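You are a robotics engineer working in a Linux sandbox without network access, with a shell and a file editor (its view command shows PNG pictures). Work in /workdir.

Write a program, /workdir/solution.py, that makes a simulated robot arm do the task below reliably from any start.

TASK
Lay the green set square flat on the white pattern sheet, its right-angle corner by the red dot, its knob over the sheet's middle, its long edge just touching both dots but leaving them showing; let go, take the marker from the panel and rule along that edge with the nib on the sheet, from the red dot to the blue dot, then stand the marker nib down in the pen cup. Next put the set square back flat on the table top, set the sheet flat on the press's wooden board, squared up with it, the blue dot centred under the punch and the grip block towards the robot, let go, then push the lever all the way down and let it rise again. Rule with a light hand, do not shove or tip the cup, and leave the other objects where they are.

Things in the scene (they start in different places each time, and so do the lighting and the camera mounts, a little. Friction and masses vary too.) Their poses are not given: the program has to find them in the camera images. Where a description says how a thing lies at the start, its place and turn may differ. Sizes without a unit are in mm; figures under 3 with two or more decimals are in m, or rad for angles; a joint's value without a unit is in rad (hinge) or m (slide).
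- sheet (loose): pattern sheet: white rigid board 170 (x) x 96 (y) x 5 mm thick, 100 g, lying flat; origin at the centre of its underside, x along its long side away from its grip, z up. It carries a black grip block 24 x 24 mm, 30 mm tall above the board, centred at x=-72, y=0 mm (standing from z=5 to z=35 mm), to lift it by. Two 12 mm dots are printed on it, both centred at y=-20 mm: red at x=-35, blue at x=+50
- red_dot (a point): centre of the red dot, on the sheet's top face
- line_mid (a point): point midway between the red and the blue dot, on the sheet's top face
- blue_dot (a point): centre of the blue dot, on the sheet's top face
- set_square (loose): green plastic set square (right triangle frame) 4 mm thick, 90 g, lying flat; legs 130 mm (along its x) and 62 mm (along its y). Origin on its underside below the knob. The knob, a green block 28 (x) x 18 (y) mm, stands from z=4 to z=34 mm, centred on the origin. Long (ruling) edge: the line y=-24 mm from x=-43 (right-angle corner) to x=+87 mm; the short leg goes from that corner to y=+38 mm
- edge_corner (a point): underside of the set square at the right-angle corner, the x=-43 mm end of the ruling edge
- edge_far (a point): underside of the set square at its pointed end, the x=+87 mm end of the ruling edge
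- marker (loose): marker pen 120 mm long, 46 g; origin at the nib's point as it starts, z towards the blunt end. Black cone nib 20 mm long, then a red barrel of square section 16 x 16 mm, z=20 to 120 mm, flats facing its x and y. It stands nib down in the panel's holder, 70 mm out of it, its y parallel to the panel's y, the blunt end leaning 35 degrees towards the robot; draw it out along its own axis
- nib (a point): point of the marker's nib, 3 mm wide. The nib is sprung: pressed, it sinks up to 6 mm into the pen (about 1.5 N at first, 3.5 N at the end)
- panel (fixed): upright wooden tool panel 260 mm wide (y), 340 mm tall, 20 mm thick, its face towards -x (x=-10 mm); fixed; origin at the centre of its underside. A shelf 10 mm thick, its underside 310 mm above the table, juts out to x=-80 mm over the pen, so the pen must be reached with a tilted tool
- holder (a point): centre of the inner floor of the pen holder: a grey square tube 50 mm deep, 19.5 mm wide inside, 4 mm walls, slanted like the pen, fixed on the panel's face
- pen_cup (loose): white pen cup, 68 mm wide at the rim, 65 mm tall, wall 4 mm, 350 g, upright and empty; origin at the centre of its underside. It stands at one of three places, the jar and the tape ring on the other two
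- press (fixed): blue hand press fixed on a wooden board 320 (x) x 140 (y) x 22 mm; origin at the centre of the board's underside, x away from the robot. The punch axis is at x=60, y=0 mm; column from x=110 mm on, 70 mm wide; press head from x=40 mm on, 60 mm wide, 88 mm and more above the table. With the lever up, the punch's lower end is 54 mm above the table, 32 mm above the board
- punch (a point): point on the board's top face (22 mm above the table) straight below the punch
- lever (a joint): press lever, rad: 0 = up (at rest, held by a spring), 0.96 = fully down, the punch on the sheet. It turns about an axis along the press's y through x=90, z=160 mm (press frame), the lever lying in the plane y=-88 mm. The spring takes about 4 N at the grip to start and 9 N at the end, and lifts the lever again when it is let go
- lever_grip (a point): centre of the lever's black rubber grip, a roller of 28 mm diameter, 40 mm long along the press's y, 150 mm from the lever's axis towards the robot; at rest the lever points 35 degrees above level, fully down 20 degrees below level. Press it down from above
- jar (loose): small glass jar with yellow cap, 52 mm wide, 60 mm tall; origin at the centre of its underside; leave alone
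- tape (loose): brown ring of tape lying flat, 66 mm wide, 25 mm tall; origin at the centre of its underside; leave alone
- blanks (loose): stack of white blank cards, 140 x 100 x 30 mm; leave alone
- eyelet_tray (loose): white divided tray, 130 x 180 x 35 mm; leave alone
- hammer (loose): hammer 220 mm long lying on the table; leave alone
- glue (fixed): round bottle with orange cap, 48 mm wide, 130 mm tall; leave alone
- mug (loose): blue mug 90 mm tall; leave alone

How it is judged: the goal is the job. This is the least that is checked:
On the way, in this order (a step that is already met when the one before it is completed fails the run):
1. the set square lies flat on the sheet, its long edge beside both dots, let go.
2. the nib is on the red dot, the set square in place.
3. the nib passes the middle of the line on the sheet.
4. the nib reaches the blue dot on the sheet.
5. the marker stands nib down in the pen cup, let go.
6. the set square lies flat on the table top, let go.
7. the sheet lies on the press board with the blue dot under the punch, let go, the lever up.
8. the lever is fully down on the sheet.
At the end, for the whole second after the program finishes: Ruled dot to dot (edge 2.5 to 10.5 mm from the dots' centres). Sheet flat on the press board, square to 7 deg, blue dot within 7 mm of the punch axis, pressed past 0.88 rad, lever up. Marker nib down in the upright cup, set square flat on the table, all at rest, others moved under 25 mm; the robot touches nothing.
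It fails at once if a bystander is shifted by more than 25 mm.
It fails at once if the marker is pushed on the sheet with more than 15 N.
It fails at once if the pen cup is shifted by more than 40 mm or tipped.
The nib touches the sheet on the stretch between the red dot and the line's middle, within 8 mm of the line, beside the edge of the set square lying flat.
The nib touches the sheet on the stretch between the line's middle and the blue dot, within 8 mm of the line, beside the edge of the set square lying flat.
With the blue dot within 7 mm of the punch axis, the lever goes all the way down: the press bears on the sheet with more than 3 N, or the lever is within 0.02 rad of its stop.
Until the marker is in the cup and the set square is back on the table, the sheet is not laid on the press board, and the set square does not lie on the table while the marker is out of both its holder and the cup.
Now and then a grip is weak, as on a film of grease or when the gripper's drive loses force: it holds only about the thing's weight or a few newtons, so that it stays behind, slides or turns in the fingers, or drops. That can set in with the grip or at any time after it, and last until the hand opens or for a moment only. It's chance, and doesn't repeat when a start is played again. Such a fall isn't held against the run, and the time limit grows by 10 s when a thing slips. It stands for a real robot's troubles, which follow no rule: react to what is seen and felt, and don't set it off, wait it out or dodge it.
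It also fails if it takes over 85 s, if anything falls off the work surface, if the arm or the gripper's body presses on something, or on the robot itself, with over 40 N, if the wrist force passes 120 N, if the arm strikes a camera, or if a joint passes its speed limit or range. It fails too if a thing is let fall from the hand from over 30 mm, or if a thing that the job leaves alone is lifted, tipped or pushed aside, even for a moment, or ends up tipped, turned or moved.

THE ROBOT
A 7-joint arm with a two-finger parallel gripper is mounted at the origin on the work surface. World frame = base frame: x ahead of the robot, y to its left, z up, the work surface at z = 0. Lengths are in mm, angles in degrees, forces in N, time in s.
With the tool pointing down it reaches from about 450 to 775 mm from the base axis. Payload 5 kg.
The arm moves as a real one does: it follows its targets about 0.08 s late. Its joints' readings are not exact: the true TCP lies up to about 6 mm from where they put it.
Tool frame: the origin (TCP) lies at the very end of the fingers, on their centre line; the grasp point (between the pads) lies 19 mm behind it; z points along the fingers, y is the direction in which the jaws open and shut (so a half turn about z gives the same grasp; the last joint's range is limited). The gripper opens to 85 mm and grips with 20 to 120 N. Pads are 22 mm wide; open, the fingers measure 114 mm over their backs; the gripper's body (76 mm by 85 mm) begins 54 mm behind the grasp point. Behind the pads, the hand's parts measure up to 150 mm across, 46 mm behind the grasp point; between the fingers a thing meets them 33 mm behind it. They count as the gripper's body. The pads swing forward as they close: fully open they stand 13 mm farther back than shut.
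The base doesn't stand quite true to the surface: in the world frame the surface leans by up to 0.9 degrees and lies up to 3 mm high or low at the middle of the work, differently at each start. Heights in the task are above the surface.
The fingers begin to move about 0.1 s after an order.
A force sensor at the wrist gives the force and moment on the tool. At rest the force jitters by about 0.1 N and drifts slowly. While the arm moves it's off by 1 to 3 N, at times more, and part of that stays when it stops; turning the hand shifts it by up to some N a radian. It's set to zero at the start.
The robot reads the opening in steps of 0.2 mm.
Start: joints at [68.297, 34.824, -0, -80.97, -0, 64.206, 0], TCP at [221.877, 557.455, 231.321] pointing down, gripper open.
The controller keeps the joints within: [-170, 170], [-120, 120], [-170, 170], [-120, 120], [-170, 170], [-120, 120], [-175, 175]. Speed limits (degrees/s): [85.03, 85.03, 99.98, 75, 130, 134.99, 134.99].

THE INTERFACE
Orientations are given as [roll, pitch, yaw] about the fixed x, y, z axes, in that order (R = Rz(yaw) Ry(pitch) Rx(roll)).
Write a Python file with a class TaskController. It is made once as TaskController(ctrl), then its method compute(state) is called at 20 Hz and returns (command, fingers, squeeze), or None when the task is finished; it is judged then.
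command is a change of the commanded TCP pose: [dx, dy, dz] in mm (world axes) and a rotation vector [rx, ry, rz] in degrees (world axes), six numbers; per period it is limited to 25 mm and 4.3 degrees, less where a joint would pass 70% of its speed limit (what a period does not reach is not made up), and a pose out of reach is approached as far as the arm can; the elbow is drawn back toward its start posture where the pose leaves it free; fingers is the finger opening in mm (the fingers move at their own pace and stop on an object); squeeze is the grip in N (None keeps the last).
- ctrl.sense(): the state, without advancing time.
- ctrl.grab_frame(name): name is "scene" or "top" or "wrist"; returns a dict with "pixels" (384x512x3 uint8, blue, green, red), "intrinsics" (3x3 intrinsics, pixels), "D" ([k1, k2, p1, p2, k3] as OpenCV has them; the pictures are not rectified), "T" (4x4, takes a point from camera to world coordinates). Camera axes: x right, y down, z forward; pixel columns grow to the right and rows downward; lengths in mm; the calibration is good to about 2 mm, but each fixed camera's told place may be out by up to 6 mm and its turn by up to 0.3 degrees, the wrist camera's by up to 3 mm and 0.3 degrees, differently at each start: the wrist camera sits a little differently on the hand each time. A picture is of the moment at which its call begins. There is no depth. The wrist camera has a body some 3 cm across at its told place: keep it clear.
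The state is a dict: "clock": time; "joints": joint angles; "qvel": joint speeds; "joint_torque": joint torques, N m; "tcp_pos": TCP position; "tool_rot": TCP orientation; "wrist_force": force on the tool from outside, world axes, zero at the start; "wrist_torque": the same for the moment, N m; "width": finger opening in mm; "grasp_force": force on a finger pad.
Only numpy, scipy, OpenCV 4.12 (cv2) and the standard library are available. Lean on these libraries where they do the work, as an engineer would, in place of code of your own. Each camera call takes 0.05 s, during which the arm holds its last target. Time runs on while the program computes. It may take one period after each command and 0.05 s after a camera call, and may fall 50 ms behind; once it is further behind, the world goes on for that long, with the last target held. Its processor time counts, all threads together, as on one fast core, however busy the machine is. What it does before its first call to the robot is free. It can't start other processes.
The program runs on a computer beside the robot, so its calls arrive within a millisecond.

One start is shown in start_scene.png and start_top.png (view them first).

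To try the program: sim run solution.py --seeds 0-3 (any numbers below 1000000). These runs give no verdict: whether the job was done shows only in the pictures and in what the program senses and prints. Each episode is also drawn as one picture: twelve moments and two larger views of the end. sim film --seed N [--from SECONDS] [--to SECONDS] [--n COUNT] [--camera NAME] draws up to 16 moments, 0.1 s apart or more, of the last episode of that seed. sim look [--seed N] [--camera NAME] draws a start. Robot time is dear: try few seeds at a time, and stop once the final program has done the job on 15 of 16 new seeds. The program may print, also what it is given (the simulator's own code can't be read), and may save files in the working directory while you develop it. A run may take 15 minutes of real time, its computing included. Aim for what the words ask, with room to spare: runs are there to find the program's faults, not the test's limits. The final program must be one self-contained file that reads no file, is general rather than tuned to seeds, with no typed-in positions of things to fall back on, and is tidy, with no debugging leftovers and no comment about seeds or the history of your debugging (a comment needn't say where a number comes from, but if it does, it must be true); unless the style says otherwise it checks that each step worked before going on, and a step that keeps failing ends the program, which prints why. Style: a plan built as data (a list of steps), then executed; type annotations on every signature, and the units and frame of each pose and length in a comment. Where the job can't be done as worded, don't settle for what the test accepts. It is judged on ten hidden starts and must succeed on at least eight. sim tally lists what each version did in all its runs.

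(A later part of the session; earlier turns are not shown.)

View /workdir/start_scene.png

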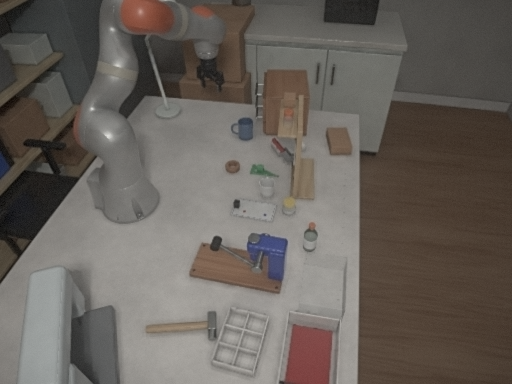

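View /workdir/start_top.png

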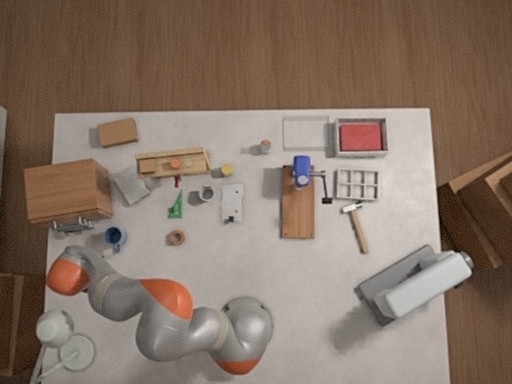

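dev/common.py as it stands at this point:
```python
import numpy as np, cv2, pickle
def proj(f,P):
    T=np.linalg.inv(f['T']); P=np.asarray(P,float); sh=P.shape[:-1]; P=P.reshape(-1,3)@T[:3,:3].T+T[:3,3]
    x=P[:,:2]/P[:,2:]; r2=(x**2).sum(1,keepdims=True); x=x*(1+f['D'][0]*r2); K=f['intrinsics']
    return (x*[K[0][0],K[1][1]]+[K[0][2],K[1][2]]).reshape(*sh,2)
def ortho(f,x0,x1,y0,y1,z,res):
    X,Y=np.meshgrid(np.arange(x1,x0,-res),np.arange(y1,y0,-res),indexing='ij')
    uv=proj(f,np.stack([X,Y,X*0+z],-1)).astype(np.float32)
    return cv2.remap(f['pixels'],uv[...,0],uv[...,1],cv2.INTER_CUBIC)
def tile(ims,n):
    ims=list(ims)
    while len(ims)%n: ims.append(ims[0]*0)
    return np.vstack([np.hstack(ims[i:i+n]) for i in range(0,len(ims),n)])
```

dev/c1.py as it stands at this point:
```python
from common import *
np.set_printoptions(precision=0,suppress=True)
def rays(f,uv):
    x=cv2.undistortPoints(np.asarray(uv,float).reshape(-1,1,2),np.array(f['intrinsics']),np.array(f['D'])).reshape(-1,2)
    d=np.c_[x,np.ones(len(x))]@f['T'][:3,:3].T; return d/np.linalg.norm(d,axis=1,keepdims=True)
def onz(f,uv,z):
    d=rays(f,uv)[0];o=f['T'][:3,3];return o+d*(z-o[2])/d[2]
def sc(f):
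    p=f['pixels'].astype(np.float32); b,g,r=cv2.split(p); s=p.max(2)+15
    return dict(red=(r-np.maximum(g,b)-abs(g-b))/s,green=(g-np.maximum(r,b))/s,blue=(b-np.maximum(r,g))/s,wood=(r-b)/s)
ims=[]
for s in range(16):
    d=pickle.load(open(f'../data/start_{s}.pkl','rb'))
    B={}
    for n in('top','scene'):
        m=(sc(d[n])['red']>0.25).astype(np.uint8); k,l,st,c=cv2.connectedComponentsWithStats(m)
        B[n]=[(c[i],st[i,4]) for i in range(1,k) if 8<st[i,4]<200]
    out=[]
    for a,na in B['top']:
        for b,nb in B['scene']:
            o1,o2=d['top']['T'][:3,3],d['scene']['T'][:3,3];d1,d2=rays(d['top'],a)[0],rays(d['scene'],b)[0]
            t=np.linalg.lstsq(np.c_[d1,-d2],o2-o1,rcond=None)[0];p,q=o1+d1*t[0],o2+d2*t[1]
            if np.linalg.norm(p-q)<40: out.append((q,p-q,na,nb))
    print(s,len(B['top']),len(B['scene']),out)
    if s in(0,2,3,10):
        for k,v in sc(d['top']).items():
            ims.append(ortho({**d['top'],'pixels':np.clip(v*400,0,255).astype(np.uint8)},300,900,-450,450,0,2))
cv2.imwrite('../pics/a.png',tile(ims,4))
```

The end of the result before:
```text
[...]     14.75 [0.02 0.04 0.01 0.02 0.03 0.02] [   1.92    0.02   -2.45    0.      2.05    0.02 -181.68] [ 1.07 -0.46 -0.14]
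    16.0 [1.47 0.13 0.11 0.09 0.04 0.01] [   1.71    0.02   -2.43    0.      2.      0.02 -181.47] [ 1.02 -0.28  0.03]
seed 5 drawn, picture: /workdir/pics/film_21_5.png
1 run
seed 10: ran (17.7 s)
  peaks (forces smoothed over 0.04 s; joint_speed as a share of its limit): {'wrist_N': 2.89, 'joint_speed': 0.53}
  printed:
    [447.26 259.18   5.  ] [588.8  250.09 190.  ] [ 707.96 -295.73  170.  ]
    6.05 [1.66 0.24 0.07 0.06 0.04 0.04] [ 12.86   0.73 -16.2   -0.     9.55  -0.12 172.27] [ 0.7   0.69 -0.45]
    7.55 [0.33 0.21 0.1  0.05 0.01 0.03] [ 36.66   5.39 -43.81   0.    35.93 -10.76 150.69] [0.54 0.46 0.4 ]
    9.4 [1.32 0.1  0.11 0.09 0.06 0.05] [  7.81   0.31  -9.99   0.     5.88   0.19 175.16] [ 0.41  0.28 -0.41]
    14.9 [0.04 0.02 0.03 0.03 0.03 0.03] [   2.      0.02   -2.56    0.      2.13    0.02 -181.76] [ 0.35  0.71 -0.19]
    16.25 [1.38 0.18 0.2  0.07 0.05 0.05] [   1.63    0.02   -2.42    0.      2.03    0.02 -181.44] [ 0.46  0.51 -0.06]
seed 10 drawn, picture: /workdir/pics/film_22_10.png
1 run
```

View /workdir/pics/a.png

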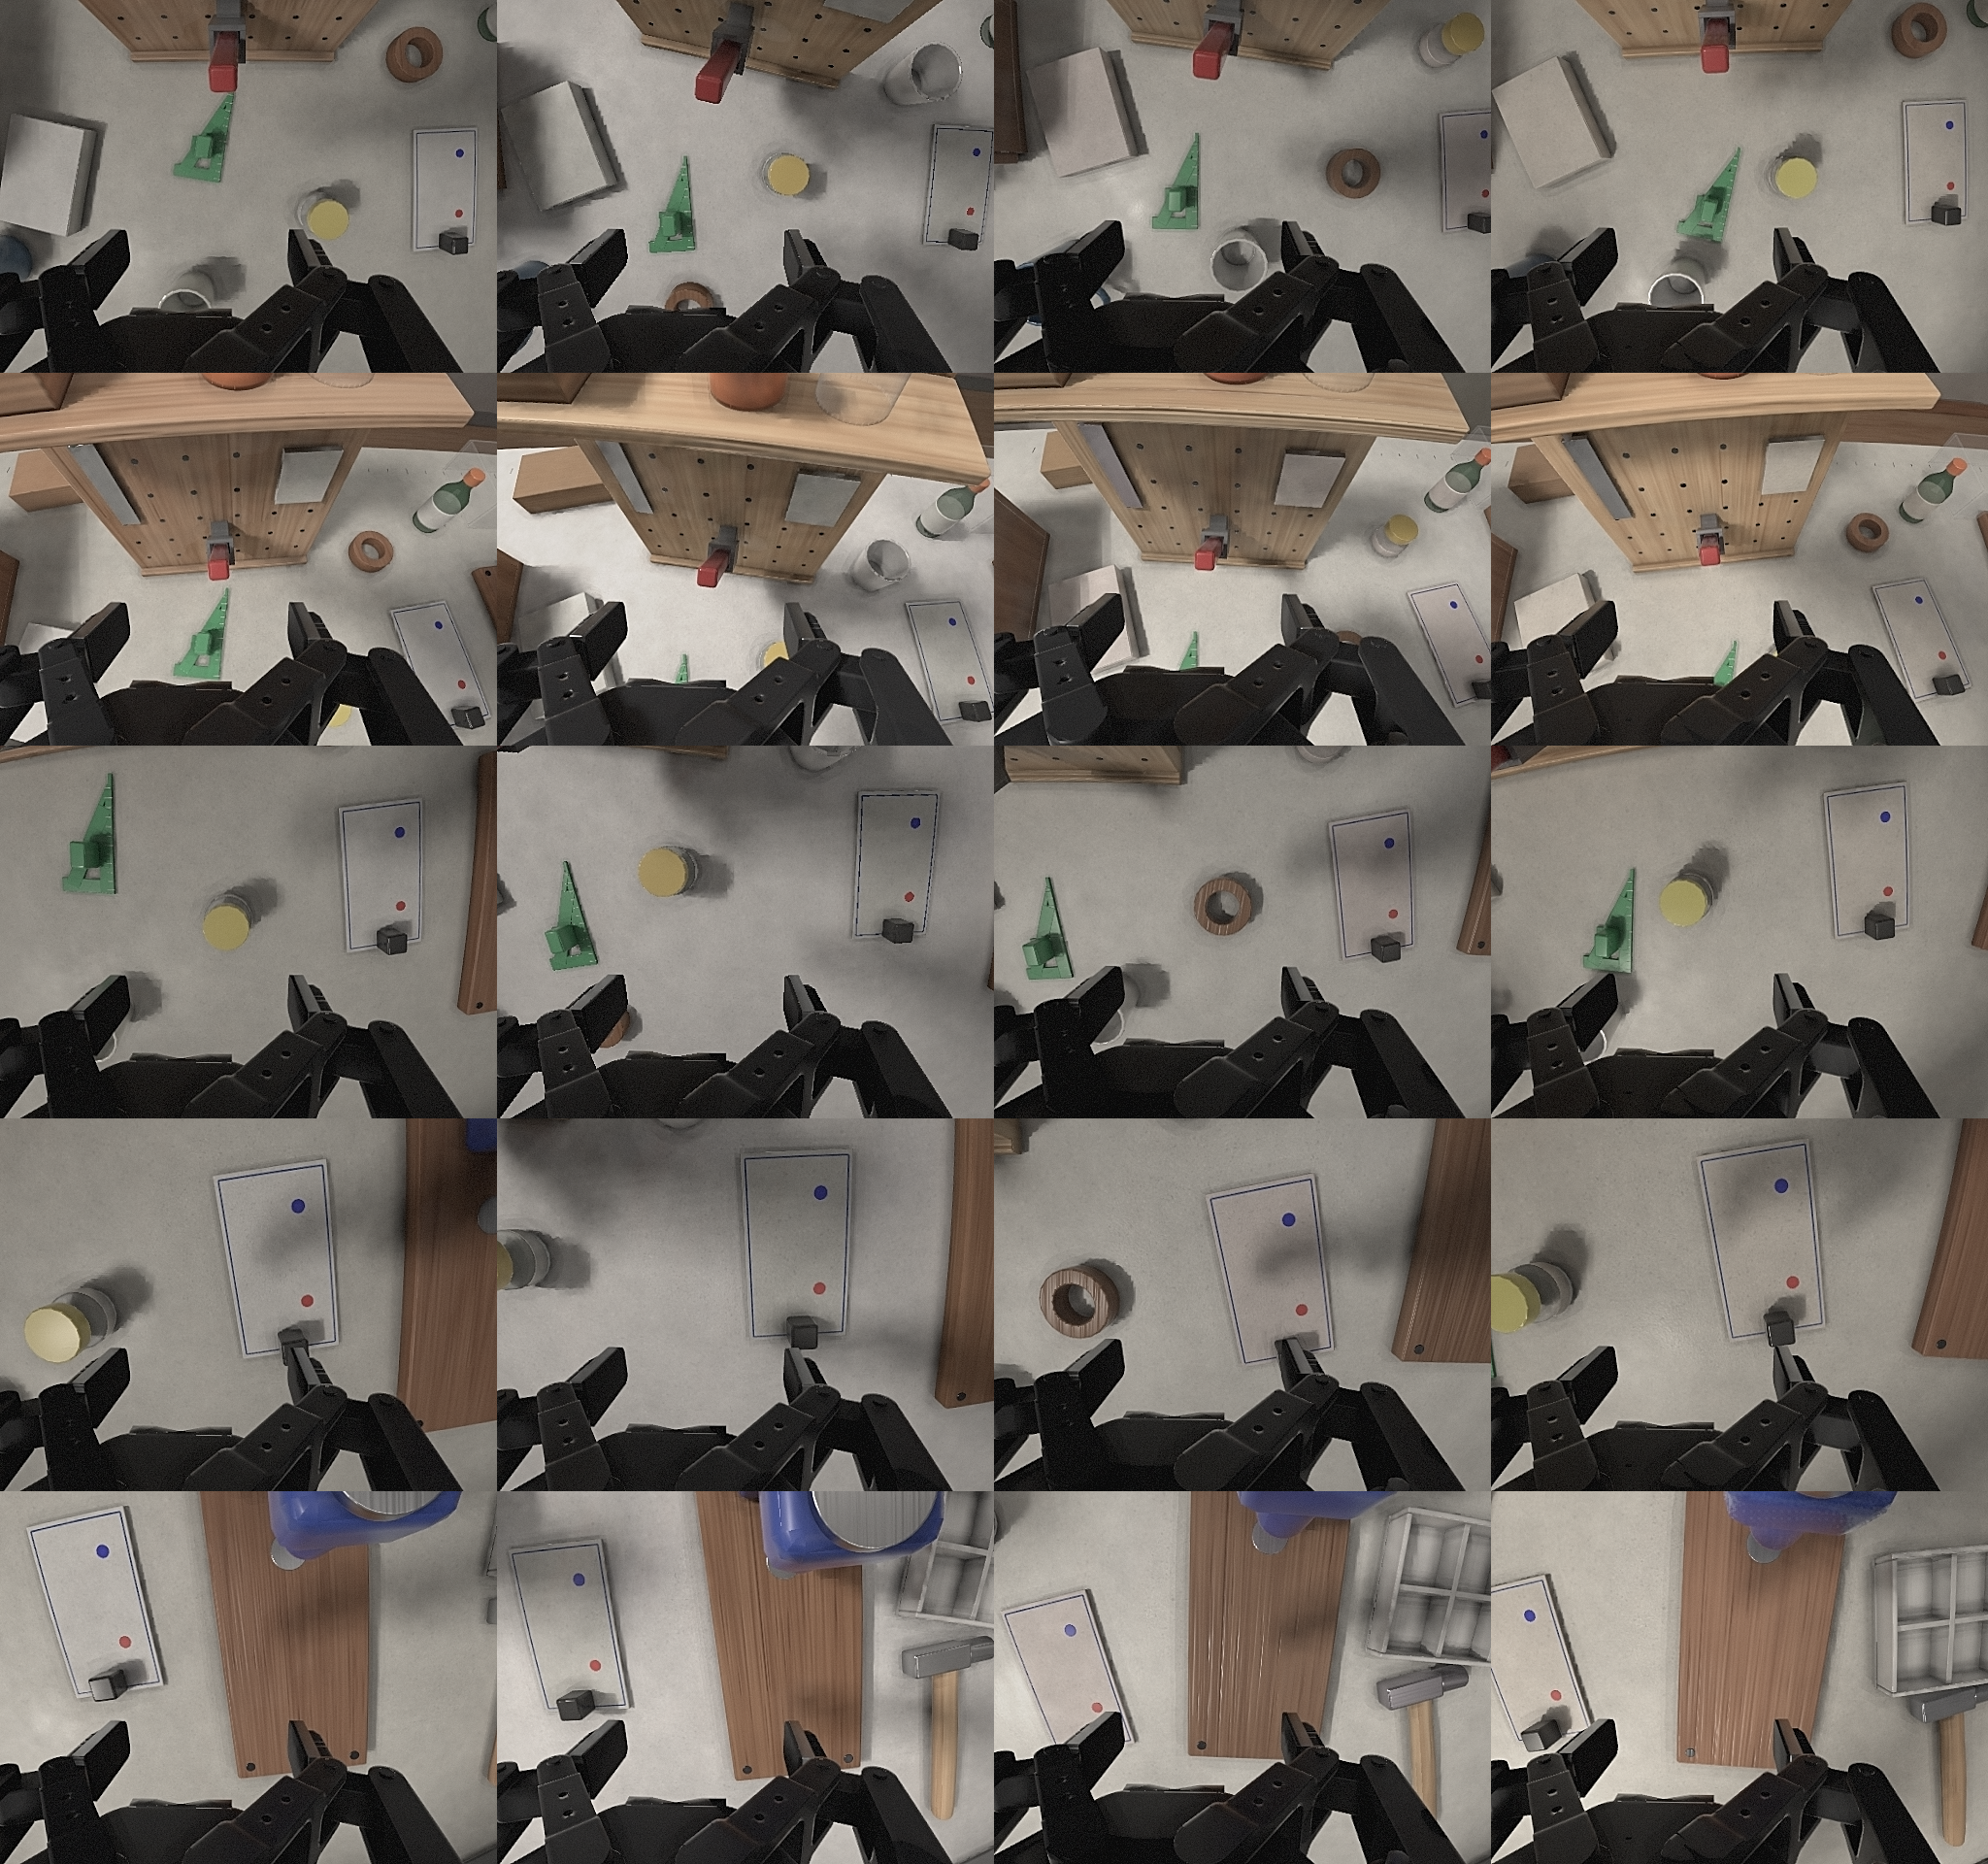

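```bash
cd /workdir/dev; cat > c2.py <<'E'
from common import *
np.set_printoptions(precision=2,suppress=True,linewidth=200)
fr,log=pickle.load(open('../data/p1_2.pkl','rb'))
for st,p in log[115:330:5]: print(round(st['clock'],2),st['tcp_pos'],st['wrist_force'],st['qvel'].round())
D=[pickle.load(open(f'../data/p1_{s}.pkl','rb'))[0] for s in (0,2,5,10)]
z=lambda im,x,y,n:cv2.resize(im[y:y+n,x:x+n],(500,500),interpolation=cv2.INTER_CUBIC)
ch=lambda im,w:cv2.cvtColor(np.clip(im@np.array(w)*2+30,0,255).astype(np.uint8),cv2.COLOR_GRAY2BGR)
a=D[1]['m1']['wrist']['pixels'];b=D[0]['m1']['wrist']['pixels']
cv2.imwrite('../pics/a.png',tile([z(a,170,0,120),z(ch(a,[1.,-2,1]),170,0,120),z(b,150,85,120),z(ch(b,[-.5,1,-.5]),150,85,120),z(a,380,15,120),z(D[1]['m2']['scene']['pixels'],170,40,160),z(D[1]['sheet']['scene']['pixels'],170,80,160),z(D[1]['press']['scene']['pixels'],160,130,160)],4))
E
python3 c2.py
```

View /workdir/pics/a.png

```text
5.9 [501.32 257.88 214.97] [-0.51 -0.63  0.03] [-4. -0.  5.  0. -3. -0.  3.]
6.3 [502.38 257.92 215.6 ] [ 0.85 -0.85 -0.38] [  4.  -5.  -2.  -8. -10. -17.  12.]
6.55 [518.6  257.52 226.7 ] [ 0.55 -0.82 -0.45] [ 34. -11. -27. -27. -42. -56.  52.]
6.8 [535.8  257.74 238.98] [ 1.01  0.34 -0.24] [ 38.   2. -36. -14. -35. -33.  47.]
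7.05 [547.19 257.86 246.92] [-0.81  0.22 -0.21] [ 33.   9. -35.  -8. -19. -21.  31.]
7.3 [551.17 258.06 249.89] [-0.93 -0.49  0.01] [ 2.  1. -2. -0. -1. -1.  1.]
7.7 [551.24 257.94 249.9 ] [-1.    0.01 -0.46] [-3. -1.  3.  1.  1.  2. -2.]
7.95 [546.38 257.98 246.37] [-1.72 -0.94 -0.22] [-38.  -9.  41.   9.  19.  23. -32.]
8.2 [534.74 257.8  238.21] [-0.62 -0.99  0.36] [-42.  -2.  41.  15.  32.  34. -45.]
8.45 [516.47 257.29 225.26] [ 0.85 -0.62  0.04] [-41.  11.  33.  26.  38.  56. -50.]
8.7 [495.22 216.1  203.82] [ 1.13  2.08 -0.28] [-40.   3.   5.  -8.  17.  20. -36.]
8.95 [482.28 142.34 183.42] [-1.89 -3.14 -1.25] [-21.   3.   2.  -4.   4.   6. -16.]
9.2 [480.04 129.94 180.  ] [-0.5  -0.43 -0.15] [-2. -0.  3.  0. -2. -0.  1.]
9.6 [480.73 122.61 175.92] [-0.    0.31  0.49] [-16.   4.   2.  -6.   0. -11. -15.]
9.85 [485.86  57.97 141.19] [ 0.05 -1.52 -1.19] [-38.  15.   2.  -7.   4. -22. -38.]
10.1 [488.85  13.52 117.42] [ 0.1  -2.94 -1.32] [-6.  2.  2. -0. -0. -3. -4.]
10.35 [489.11  11.88 116.4 ] [-0.54 -0.55 -0.21] [-2.  0.  2.  0. -2. -0.  1.]
10.6 [489.2   11.18 116.04] [-0.65 -0.61 -0.11] [-2.  0.  2. -0. -1. -0.  1.]
10.85 [489.22  10.43 115.65] [-0.5  -0.79 -0.01] [-1.  0.  1.  0. -1. -0.  1.]
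11.1 [489.28   9.72 115.24] [-0.58 -0.64  0.01] [-2.  0.  2.  0. -1. -0.  1.]
11.35 [489.35   8.99 114.85] [-0.6  -0.68  0.09] [-1.  0.  1. -0. -1. -0.  0.]
11.6 [489.38   8.26 114.44] [-0.7  -0.53 -0.09] [-2.  0.  1. -0. -1. -0.  1.]
11.85 [489.48   7.56 114.09] [-0.15 -0.74  0.34] [-1.  0.  1. -0. -1. -0.  1.]
12.1 [489.53   6.84 113.68] [-0.24 -0.49  0.01] [-1.  0.  1.  0. -1. -0.  0.]
12.35 [489.57   6.07 113.27] [-0.13 -0.58  0.09] [-1.  0.  1. -0. -1. -0.  0.]
12.6 [489.62   5.34 112.88] [-0.58 -0.8  -0.24] [-1.  0.  1. -0. -1. -0.  0.]
12.85 [489.67   4.6  112.5 ] [-0.74 -0.37  0.44] [-1.  0.  1. -0. -1. -0.  0.]
13.1 [489.71   3.9  112.09] [-0.35 -0.47  0.08] [-1.  0.  1. -0. -1. -0.  0.]
13.35 [489.75   3.21 111.69] [-0.58 -0.56 -0.24] [-1.  0.  1.  0. -1. -0.  0.]
13.6 [489.85   2.42 111.31] [-0.84 -0.74  0.03] [-1.  0.  1.  0. -1. -0.  0.]
13.85 [489.89   1.72 110.93] [-0.23 -0.76 -0.24] [-1.  0.  1. -0. -0. -0.  0.]
14.1 [489.94   0.98 110.53] [-0.12 -0.5  -0.14] [-1.  0.  1.  0. -1. -0.  0.]
14.35 [490.01   0.28 110.16] [-0.43 -0.39 -0.15] [-1.  0.  1. -0. -1. -0.  0.]
14.6 [490.03  -0.02 110.  ] [-0.31 -0.26 -0.03] [-0. -0.  1.  0. -0.  0.  0.]
15.0 [490.02  -0.39 110.03] [-0.96  1.42 -0.05] [-3. -0.  0.  0. -0.  0. -3.]
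15.25 [492.21 -42.69 113.8 ] [-3.62  3.69 -0.92] [-37.   1.  -1.   8.   0.   7. -37.]
15.5 [ 496.61 -135.3   122.03] [-1.69  0.16 -0.12] [-39.   8.  -1.  22.   1.  13. -40.]
15.75 [ 499.91 -212.97  128.88] [-0.61 -1.87  1.34] [-17.   6.   0.  14.  -0.   8. -16.]
16.0 [ 500.43 -225.76  129.98] [-0.7  -0.36  0.32] [-1. -0.  1.  0. -1.  0.  0.]
```

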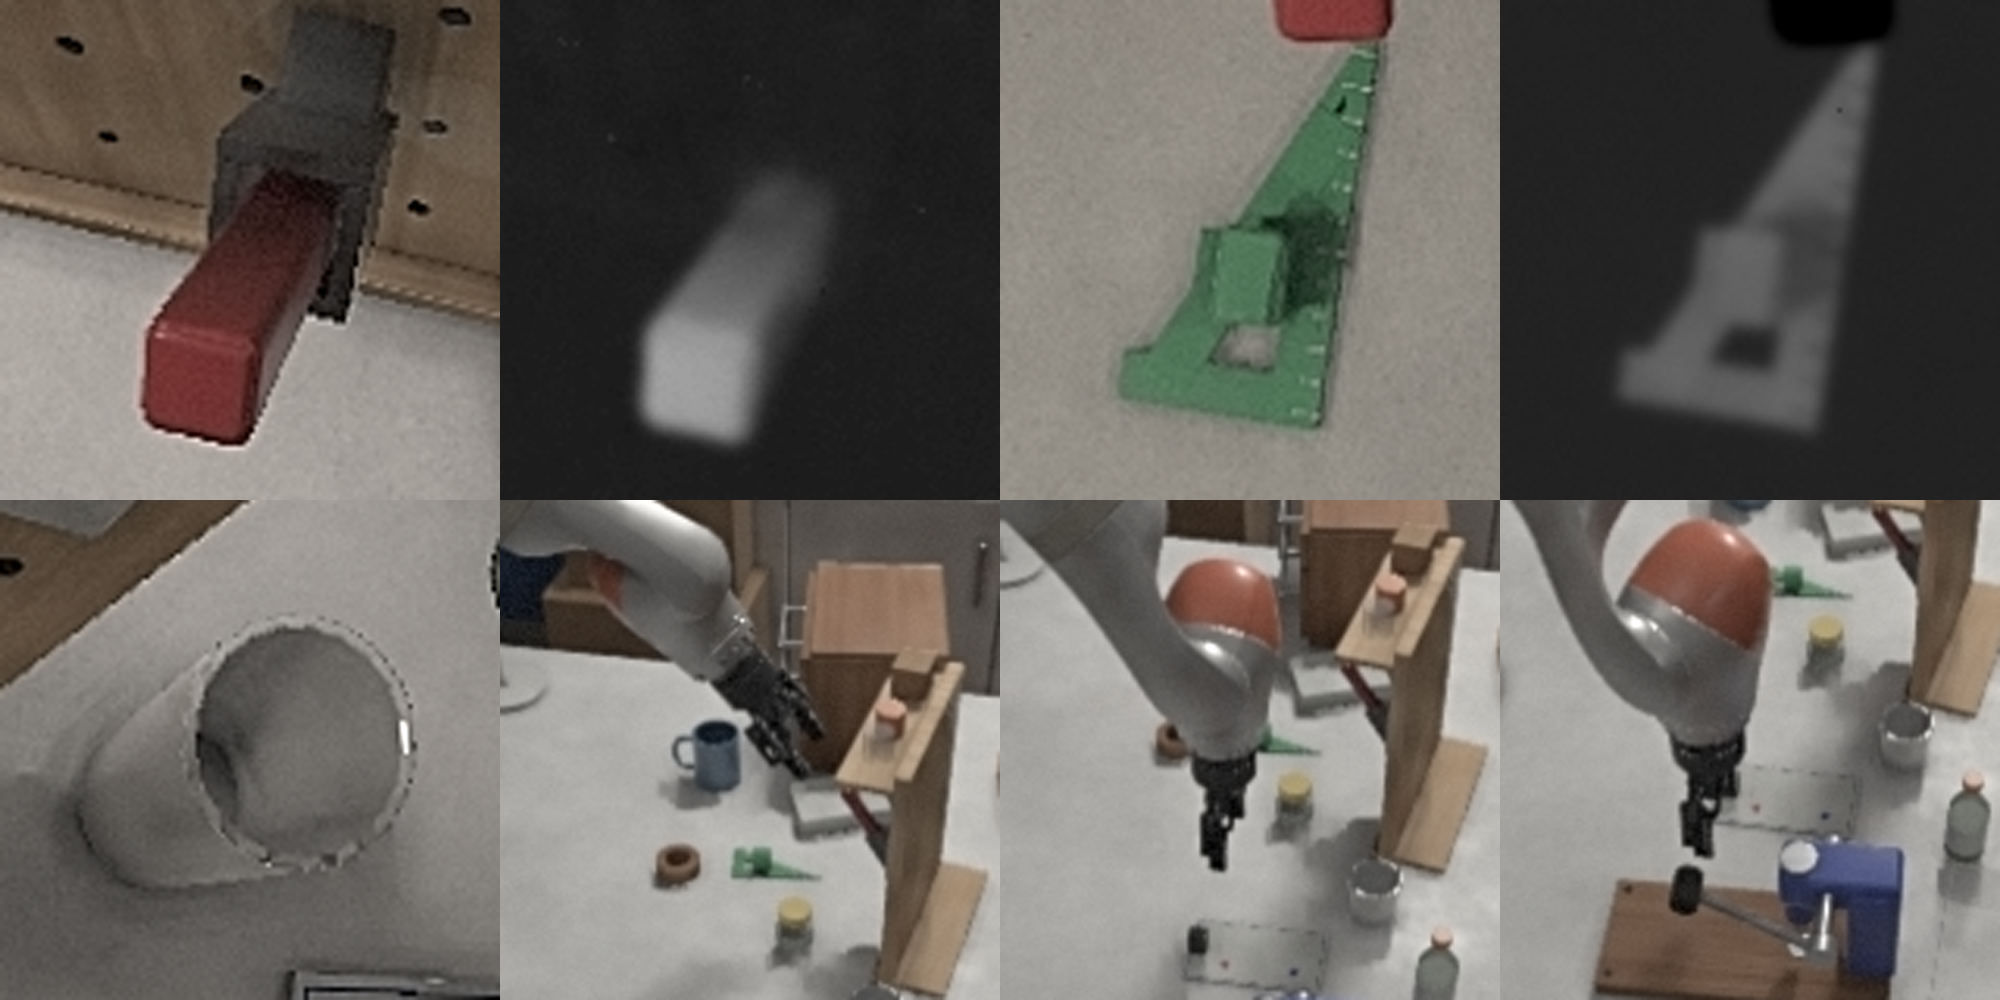

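```bash
cd /workdir/dev; cat > part1.py <<'E'
"""Rule a line along a set square on a pattern sheet, then punch the sheet in a hand press.

Units: mm, degrees, N and s; image positions in pixels.  Everything is in the world (= base)
frame unless a comment names another.  A thing's frame is the one the task text gives it.

  Pose   4x4 matrix that takes a thing's frame to the world (or to the frame named), mm.
  Hand   [x, y, z, yaw, tilt]: the TCP in the world, mm; the heading of the tool's x, degrees;
         and how far the fingers point ahead of straight down along that heading, degrees.

The fixed cameras find the things roughly.  The wrist camera then fits their outlines from close
by, lying and held alike, so that its own mounting error cancels.  Heights are found by touch.
The job itself is the list PLAN near the end of the file.
"""
from __future__ import annotations

from itertools import product
from typing import Any, Callable, Generator, Iterable, NamedTuple, Optional, Sequence

import cv2
import numpy as np
from scipy.ndimage import map_coordinates, maximum_filter, uniform_filter1d
from scipy.optimize import least_squares
from scipy.spatial.transform import Rotation

Array = np.ndarray
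Pose = np.ndarray
Hand = np.ndarray
Command = tuple[Array, float, float]   # TCP step (world, mm and degrees), opening mm, squeeze N
Action = Generator[Command, None, Any]


class Fault(Exception):
    """A step did not work; the text says why."""


# ---------------------------------------------------------------------------------- geometry

def pose(at: Sequence[float] = (0, 0, 0), yaw: float = 0, pitch: float = 0, roll: float = 0) -> Pose:
    """Pose from an origin (mm) and angles (degrees), both in the parent frame."""
    out = np.eye(4)
    out[:3, :3] = Rotation.from_euler("xyz", [roll, pitch, yaw], degrees=True).as_matrix()
    out[:3, 3] = at
    return out


def apply(frame: Pose, points: Any) -> Array:
    """Points (mm) of a frame in its parent frame."""
    return np.asarray(points, float) @ frame[:3, :3].T + frame[:3, 3]


def within(frame: Pose, other: Pose) -> Pose:
    """The other pose as seen in the first one's frame."""
    return np.linalg.solve(frame, other)


def heading(vector: Array) -> float:
    """Direction of a vector about z, degrees."""
    return float(np.degrees(np.arctan2(vector[1], vector[0])))


def yaw_of(frame: Pose) -> float:
    """Heading of a frame's x axis, degrees."""
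    return heading(frame[:, 0])


def lean_of(frame: Pose) -> float:
    """Angle between a frame's z axis and its parent's, degrees."""
    return float(np.degrees(np.arccos(np.clip(frame[2, 2], -1, 1))))


def wrap(angle: float) -> float:
    """The same angle between -180 and 180 degrees."""
    return (angle + 180) % 360 - 180


def prism(outline: Any, bottom: float, top: float) -> Array:
    """Corners of an outline in x, y drawn out from one z to another, mm."""
    return np.array([(x, y, z) for x, y in outline for z in (bottom, top)], float)


def block(x: Sequence[float], y: Sequence[float], z: Sequence[float]) -> Array:
    """Corners of a box given by its three ranges, mm."""
    return np.array(list(product(x, y, z)), float)


def ring(radius: float, count: int) -> Array:
    """Points of a circle about the origin in the plane z = 0, mm."""
    angle = np.linspace(0, 2 * np.pi, count, endpoint=False)
    return radius * np.stack([np.cos(angle), np.sin(angle), 0 * angle], -1)


# ------------------------------------------------------------------------------------ things

class Colour(NamedTuple):
    mix: tuple[float, float, float]   # weights of blue, green, red that bring it out; 0 on grey
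    hue: float                        # degrees
    spread: float                     # degrees of hue to either side
    saturation: float                 # least, 0 to 1


GREEN = Colour((-0.5, 1, -0.5), 135, 35, 0.22)
RED = Colour((0.4, -1, 0.6), 357, 12, 0.38)
BLUE = Colour((1, -0.5, -0.5), 235, 14, 0.35)
YELLOW = Colour((-1, 0.5, 0.5), 53, 12, 0.38)
WOOD = Colour((-0.5, -0.5, 1), 20, 13, 0.27)


class Shape(NamedTuple):
    """What a thing looks like.  Parts are convex, given by their corners (mm, its own frame)."""
    colour: Colour
    parts: list[Array]
    covers: list[Array]   # parts in other colours that may hide some of the outline


SQUARE = Shape(GREEN, [prism([(-43, -24), (87, -24), (87, -20.5), (-43, 35)], 0, 4),
                       block((-43, -31), (-24, 38), (0, 4)),
                       block((-14, 14), (-9, 9), (4, 34))], [])
BARREL = [(a * x, b * y) for x, y in ((8, 6.8), (6.8, 8)) for a in (-1, 1) for b in (-1, 1)]
MARKER = Shape(RED, [prism(BARREL, 20, 120)], [])
HOLSTERED = Shape(RED, [prism(BARREL, 50, 120)], [block((-9, 9), (-9, 9), (50, 52))])
BOARD = Shape(WOOD, [block((-160, 160), (-70, 70), (0, 22))],
              [block((35, 170), (-40, 40), (22, 195))])

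RED_DOT = np.array([-35.0, -20, 5])    # mm, sheet frame
BLUE_DOT = np.array([50.0, -20, 5])    # mm, sheet frame
GRIP_X = -72.0                         # middle of the grip block, mm, sheet frame
CUP_HEIGHT = 65.0                      # mm


# ------------------------------------------------------------------------------------ vision

class View:
    """One picture with its calibration."""

    def __init__(self, frame: dict[str, Any]) -> None:
        self.image = np.asarray(frame["pixels"], np.float32)
        self.matrix = np.asarray(frame["intrinsics"], float)
        self.distortion = np.asarray(frame["D"], float)
        self.camera: Pose = np.asarray(frame["T"], float)
        sample = self.image[::6, ::6].reshape(-1, 3)
        pale = sample[(sample.min(1) > 60) & (np.ptp(sample, axis=1) < 0.2 * sample.max(1))]
        if len(pale):
            white = np.median(pale / pale.mean(1, keepdims=True), 0)
            self.image = cv2.transform(self.image, np.diag(1 / white))
        self.grey = cv2.cvtColor(self.image, cv2.COLOR_BGR2GRAY)

    def project(self, points: Array) -> Array:
        """Pixels of world points (mm); points far outside the view stay outside the picture."""
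        local = (points - self.camera[:3, 3]) @ self.camera[:3, :3]
        flat = np.clip(local[..., :2] / np.maximum(local[..., 2:], 1), -1.6, 1.6)
        r2 = (flat ** 2).sum(-1, keepdims=True)
        k1, k2, _, _, k3 = self.distortion
        return flat * (1 + r2 * (k1 + r2 * (k2 + r2 * k3))) * self.matrix.diagonal()[:2] + self.matrix[:2, 2]

    def rays(self, pixels: Array) -> Array:
        """Unit directions in the world of the rays through pixels."""
        flat = cv2.undistortPoints(np.asarray(pixels, float).reshape(-1, 1, 2), self.matrix, self.distortion)
        rays = np.c_[flat[:, 0], np.ones(len(flat))] @ self.camera[:3, :3].T
        return rays / np.linalg.norm(rays, axis=1, keepdims=True)

    def at_height(self, pixels: Array, z: float) -> Array:
        """World points (mm) where the rays through pixels meet the level z (mm)."""
        rays = self.rays(pixels)
        return self.camera[:3, 3] + rays * (z - self.camera[2, 3]) / rays[:, 2:]

    def tint(self, colour: Colour) -> Array:
        """How strongly each pixel shows a colour."""
        return cv2.transform(self.image, np.array([colour.mix]))

    def mask(self, colour: Colour) -> Array:
        """1 on the pixels of a colour."""
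        hue, saturation, value = cv2.split(cv2.cvtColor(self.image, cv2.COLOR_BGR2HSV))
        off = np.abs(hue - colour.hue)
        return ((np.minimum(off, 360 - off) < colour.spread) & (saturation > colour.saturation)
                & (saturation * value > 14)).astype(np.uint8)

    def blobs(self, colour: Colour, least: int = 8) -> list[Array]:
        """The pixels of each patch of a colour, largest first."""
        count, labels, stats, _ = cv2.connectedComponentsWithStats(self.mask(colour))
        found = [np.argwhere(labels[y:y + h, x:x + w] == i)[:, ::-1] + (x, y)
                 for i, (x, y, w, h, area) in enumerate(stats) if i and area >= least]
        return sorted(found, key=len, reverse=True)


def read(image: Array, pixels: Array) -> Array:
    """Values of an image between its pixels; NaN outside it."""
    return map_coordinates(image, [pixels[..., 1], pixels[..., 0]], order=1, cval=np.nan)


def paint(view: View, parts: Iterable[Array], at: Pose) -> Array:
    """1 on the pixels that convex parts (mm, thing's frame) cover when the thing is at a pose."""
    canvas = np.zeros(view.grey.shape, np.uint8)
    for part in parts:
        corners = np.rint(view.project(apply(at, part)) * 16).astype(np.int32)
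        cv2.fillConvexPoly(canvas, cv2.convexHull(corners), 1, shift=4)
    return canvas


def best_overlap(view: View, shape: Shape, poses: Sequence[Pose]) -> Pose:
    """The one of some world poses at which a shape best covers the pixels of its colour."""
    mask = view.mask(shape.colour)
    bare = ((view.grey > 50) & (mask == 0)).astype(np.uint8)

    def score(at: Pose) -> int:
        canvas = paint(view, shape.parts, at)
        return cv2.countNonZero(canvas & mask) - cv2.countNonZero(canvas & bare)

    return max(poses, key=score)


def outline(view: View, shape: Shape, at: Pose) -> tuple[Array, Array]:
    """Points along a shape's outline (mm, its own frame) and the outward normals in the picture."""
    points, normals = [], []
    for part in shape.parts:
        pixels = view.project(apply(at, part))
        hull = cv2.convexHull(pixels.astype(np.float32), returnPoints=False).ravel()
        for a, b in zip(hull, np.roll(hull, -1)):
            along = pixels[b] - pixels[a]
            length = max(float(np.linalg.norm(along)), 1e-6)
            count = min(int(length / 3), 40)
            points.append(part[a] + np.outer((np.arange(count) + 1) / (count + 1), part[b] - part[a]))
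            normals.append(np.tile([along[1] / length, -along[0] / length], (count, 1)))
    points, normals = np.concatenate(points), np.concatenate(normals)
    beyond = view.project(apply(at, points)) + 2.5 * normals
    free = read(paint(view, shape.parts + shape.covers, at).astype(np.float32), beyond) < 0.2
    return points[free], normals[free]


def find_edges(view: View, tint: Array, pixels: Array, normals: Array, reach: float) -> tuple[Array, Array]:
    """Where a tint ends along each normal, within reach (pixels), and whether it clearly does.

    Colour is blurred in these pictures and brightness is sharp, so both take part.
    """
    offsets = np.arange(-reach - 0.75, reach + 0.76, 0.25)
    lines = pixels[:, None] + offsets[:, None] * normals[:, None]
    tints, greys = read(tint, lines), read(view.grey, lines)
    fall = np.nan_to_num(tints[:, :-6] - tints[:, 6:]).clip(0)
    score = fall ** 2 * (np.nan_to_num(np.abs(greys[:, :-6] - greys[:, 6:])) + 15)
    best = score.argmax(1)
    clear = (fall[np.arange(len(best)), best] > 2.5) & (best > 0) & (best < score.shape[1] - 1)
    return pixels + offsets[best + 3, None] * normals, clear


def adjust(guess: Pose, slack: Sequence[float], misfit: Callable[[Pose], Array]) -> Pose:
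    """The pose near a guess with the least misfit (pixels).

    slack: how far the guess may be out along (mm) and about (degrees) its own x, y, z.
    """
    def moved(x: Array) -> Pose:
        change = np.eye(4)
        change[:3, 3] = x[:3] * slack[:3]
        change[:3, :3] = cv2.Rodrigues(np.radians(x[3:] * slack[3:]))[0]
        return guess @ change

    return moved(least_squares(lambda x: np.r_[misfit(moved(x)), x], np.zeros(6), method="lm",
                               ftol=1e-4, max_nfev=100).x)


def soften(error: Array, scale: float) -> Array:
    """Errors whose squares grow only slowly beyond a scale, so that outliers count little."""
    return np.sign(error) * scale * np.sqrt(np.log1p((error / scale) ** 2))


def fit(views: Sequence[View], shape: Shape, guess: Pose, slack: Sequence[float]) -> Optional[Pose]:
    """World pose at which a shape's outline lies on the edges in the views; None if it does not."""
    tints = [cv2.GaussianBlur(view.tint(shape.colour), (3, 3), 0) for view in views]
    at = guess
    for reach in (12, 6, 3):
        matches, sought = [], 0
        for view, tint in zip(views, tints):
            points, normals = outline(view, shape, at)
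            edges, clear = find_edges(view, tint, view.project(apply(at, points)), normals, reach)
            matches.append((view, points[clear], normals[clear], edges[clear]))
            sought += len(points)

        def misfit(trial: Pose) -> Array:
            gaps = [((view.project(apply(trial, points)) - edges) * normals).sum(1)
                    for view, points, normals, edges in matches]
            return soften(np.concatenate(gaps), reach / 4)

        at = adjust(guess, slack, misfit)
    agreeing = np.count_nonzero(np.abs(misfit(at)) < 0.9)
    note("fit", views, shape, at, agreeing, sought)  #DEV
    return at if agreeing >= max(10, 0.3 * sought) else None


def spots(view: View, colour: Colour, size: float) -> list[tuple[float, Array]]:
    """Strength and pixel of the clearest round spots of a colour and a diameter (pixels)."""
    tint = view.tint(colour)
    smooth = cv2.GaussianBlur(tint, (0, 0), max(size / 4, 0.8))
    radius = int(round(0.5 * size + 3.5))
    circle = cv2.circle(np.zeros((2 * radius + 1,) * 2, np.uint8), (radius, radius), radius, 1)
    strength = smooth - cv2.dilate(cv2.blur(tint, (3, 3)), circle).clip(0)
    peaks = np.argwhere((smooth == maximum_filter(smooth, radius)) & (strength > 2.5))
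    found = []
    for row, column in sorted(peaks, key=lambda peak: -strength[tuple(peak)])[:30]:
        patch = tint[max(row - radius, 0):row + radius + 1, max(column - radius, 0):column + radius + 1]
        if patch.shape == circle.shape:
            moments = cv2.moments((patch / smooth[row, column] - 0.4).clip(0, 0.4))
            centre = np.array([moments["m10"], moments["m01"]]) / moments["m00"]
            found.append((float(strength[row, column]), centre + (column - radius, row - radius)))
    return found


def fit_sheet(view: View, guess: Pose, slack: Sequence[float], reach: float = 25) -> Optional[Pose]:
    """World pose of the sheet from its dots, sought within reach (mm) of where a guess has them."""
    dots, seen = np.array([RED_DOT, BLUE_DOT]), []
    for dot, colour in zip(apply(guess, dots), (RED, BLUE)):
        scale = view.matrix[0, 0] / np.linalg.norm(dot - view.camera[:3, 3])   # pixels per mm
        near = [pixel for strength, pixel in spots(view, colour, 12 * scale)
                if strength > 10 and np.linalg.norm(pixel - view.project(dot)) < reach * scale]
        if not near:
            note("nodots", view, guess)  #DEV
            return None
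        seen.append(near[0])

    def misfit(trial: Pose) -> Array:
        return 4 * (view.project(apply(trial, dots)) - seen).ravel()

    at = adjust(guess, slack, misfit)
    note("dots", view, at, misfit(at))  #DEV
    return at if np.abs(misfit(at)).max() < 5 else None


def rim_score(view: View, centres: Array) -> Array:
    """How much each world point (mm) looks like the middle of the cup's pale rim."""
    def around(radius: float) -> Array:
        return read(shade, view.project(centres[:, None] + ring(radius, 24)))

    shade = np.log(view.grey + 10)
    pixel = np.linalg.norm(centres[0] - view.camera[:3, 3]) / view.matrix[0, 0]   # mm
    rim, inner, outer = around(32), around(30 - 1.5 * pixel), around(34 + 1.2 * pixel)
    evidence = (rim - inner).clip(-0.15, 0.15) + 0.5 * (rim - outer).clip(-0.15, 0.1)
    return np.nan_to_num(evidence).mean(1) / 0.2


def grid(centre: Sequence[float], reach: float, step: float) -> Array:
    """Points of a level square grid about a centre, all in mm."""
    ticks = np.arange(-reach, reach + step / 2, step)
    return np.stack(np.meshgrid(ticks, ticks, [0.0]), -1).reshape(-1, 3) + centre


def in_reach(points: Array) -> Array:
    """Whether world points (mm) lie in the stretch of table in front that the arm can work on."""
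    radius = np.hypot(points[..., 0], points[..., 1])
    return (radius > 340) & (radius < 830) & (points[..., 0] > 0.55 * radius)


def patches(view: View, colour: Colour, z: float) -> list[Array]:
    """World points (mm) of each patch of a colour within reach, taken to be at height z (mm)."""
    found = (view.at_height(blob, z) for blob in view.blobs(colour))
    return [patch for patch in found if in_reach(patch.mean(0))]


def spot_square(view: View) -> Pose:
    """Rough world pose of the set square lying anywhere in a view."""
    found = patches(view, GREEN, 6)
    if not found:
        raise Fault("the set square is not in sight")
    middle = np.r_[found[0].mean(0)[:2], 0]
    turns = [pose(middle, yaw) @ pose((-3, 3, 0)) for yaw in range(-180, 180, 8)]
    rough = best_overlap(view, SQUARE, turns)
    fitted = fit([view], SQUARE, rough, (15, 15, 4, 0.5, 0.5, 10))
    return rough if fitted is None else fitted


def spot_sheet(view: View, z: float = 0) -> Pose:
    """Rough world pose of the sheet lying at height z (mm): two dots and the dark grip block."""
    size = 12 * view.matrix[0, 0] / (view.camera[2, 3] - z)
    reds, blues = ([(strength, view.at_height(pixel, z + 5)[0]) for strength, pixel in spots(view, colour, size)]
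                   for colour in (RED, BLUE))
    best, best_score = None, 0.0
    for (redness, red), (blueness, blue) in product(reds, blues):
        if in_reach(red) and abs(np.linalg.norm(blue - red) - 85) < 10:
            at = pose(red, heading(blue - red)) @ pose(-RED_DOT)
            grip, paper = read(view.grey, view.project(apply(at, [(GRIP_X, 0, 25), (10, -25, 5)])))
            score = min(redness, blueness) * (1.1 - grip / paper)
            if score > best_score:
                best, best_score = at, score
    if best is None:
        raise Fault("the sheet is not in sight")
    return best


def spot_press(top: View) -> Pose:
    """Rough world pose of the press: the wooden board that lies under the blue head."""
    heads, boards = patches(top, BLUE, 150), patches(top, WOOD, 22)
    boards = [board for board in boards if len(board) > 500]
    if not heads or not boards:
        raise Fault("the press is not in sight")
    head = heads[0].mean(0)
    board = min(boards, key=lambda patch: np.linalg.norm(patch.mean(0) - head))
    middle, (width, height), yaw = cv2.minAreaRect(board[:, :2].astype(np.float32))
    yaw = (yaw + (90 if width < height else 0) + 90) % 180 - 90
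    rough = pose((*middle, 0), yaw)
    fitted = fit([top], BOARD, rough, (20, 20, 1, 0.2, 0.2, 8))
    return rough if fitted is None else fitted


def spot_marker(one: View, other: View) -> Array:
    """Middle (world, mm) of the red barrel, where two views agree on a red patch in the air."""
    best, best_size = None, 0.0
    for a, b in product(one.blobs(RED, 5), other.blobs(RED, 5)):
        starts = np.array([one.camera[:3, 3], other.camera[:3, 3]])
        rays = np.r_[one.rays(a.mean(0)), other.rays(b.mean(0))]
        ranges = np.linalg.lstsq(rays.T * (1, -1), starts[1] - starts[0], rcond=None)[0]
        ends = starts + ranges[:, None] * rays
        areas = (ranges / (one.matrix[0, 0], other.matrix[0, 0])) ** 2 * (len(a), len(b))   # mm^2
        if (np.linalg.norm(ends[0] - ends[1]) < 35 and in_reach(ends[1]) and 90 < ends[1, 2] < 300
                and best_size < areas.min() and areas.max() < 3000):
            best, best_size = ends.mean(0), areas.min()
    if best is None:
        raise Fault("the marker is not in sight")
    return best


def spot_cup(top: View, scene: View) -> Array:
    """Rough middle of the cup's rim (world, mm): a pale ring about a darker, colourless inside."""
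    places = grid((550, 0, CUP_HEIGHT), 600, 5)
    places = places[in_reach(places)]
    blue, green, red = cv2.split(top.image)
    colourful = cv2.blur((np.abs(red - green) + np.abs(blue - green)) / (top.grey + 10), (13, 13))
    uneven = cv2.blur(np.abs(top.grey - cv2.blur(top.grey, (7, 7))) / (top.grey + 10), (17, 17))
    pixels = top.project(places)
    places = places[(read(colourful, pixels) < 0.09) & (read(uneven, pixels) > 0.035)]
    scores = rim_score(top, places)
    rivals = []
    while len(places) and len(rivals) < 5:
        place = places[scores.argmax()]
        rivals.append((scores.max() + rim_score(scene, grid(place, 24, 3)).max(), place))
        apart = np.linalg.norm(places - place, axis=1) > 40
        places, scores = places[apart], scores[apart]
    note("cup", rivals)  #DEV
    return max(rivals, key=lambda rival: rival[0])[1]

E
cat > t1.py <<'E'
import part1,time
from part1 import *
from common import *
np.set_printoptions(precision=1,suppress=True,linewidth=200)
N=[]
part1.note=lambda *a:N.append(a)
P=lambda T:None if T is None else np.r_[T[:3,3],Rotation.from_matrix(T[:3,:3]).as_euler('xyz',degrees=True)]
if __name__=='__main__':
  for s in range(16):
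    d=pickle.load(open(f'../data/start_{s}.pkl','rb')); t=time.process_time()
    top,sc=View(d['top']),View(d['scene'])
    print(s,P(spot_square(top))[[0,1,5]],P(spot_sheet(top))[[0,1,5]],P(spot_press(top))[[0,1,5]],spot_marker(top,sc),spot_cup(top,sc)[:2],[round(r[0],2).item() for r in N[-1][1]],[(p.mean(0)[:2],len(p)) for p in patches(top,YELLOW,60)],round(time.process_time()-t,2))
E
python3 t1.py
```

```text
Traceback (most recent call last):
  File "/workdir/dev/t1.py", line 12, in <module>
    print(s,P(spot_square(top))[[0,1,5]],P(spot_sheet(top))[[0,1,5]],P(spot_press(top))[[0,1,5]],spot_marker(top,sc),spot_cup(top,sc)[:2],[round(r[0],2).item() for r in N[-1][1]],[(p.mean(0)[:2],len(p)) for p in patches(top,YELLOW,60)],round(time.process_time()-t,2))
                                                                                                 ~~~~~~~~~~~^^^^^^^^
  File "/workdir/dev/part1.py", line 413, in spot_marker
    raise Fault("the marker is not in sight")
part1.Fault: the marker is not in sight
```

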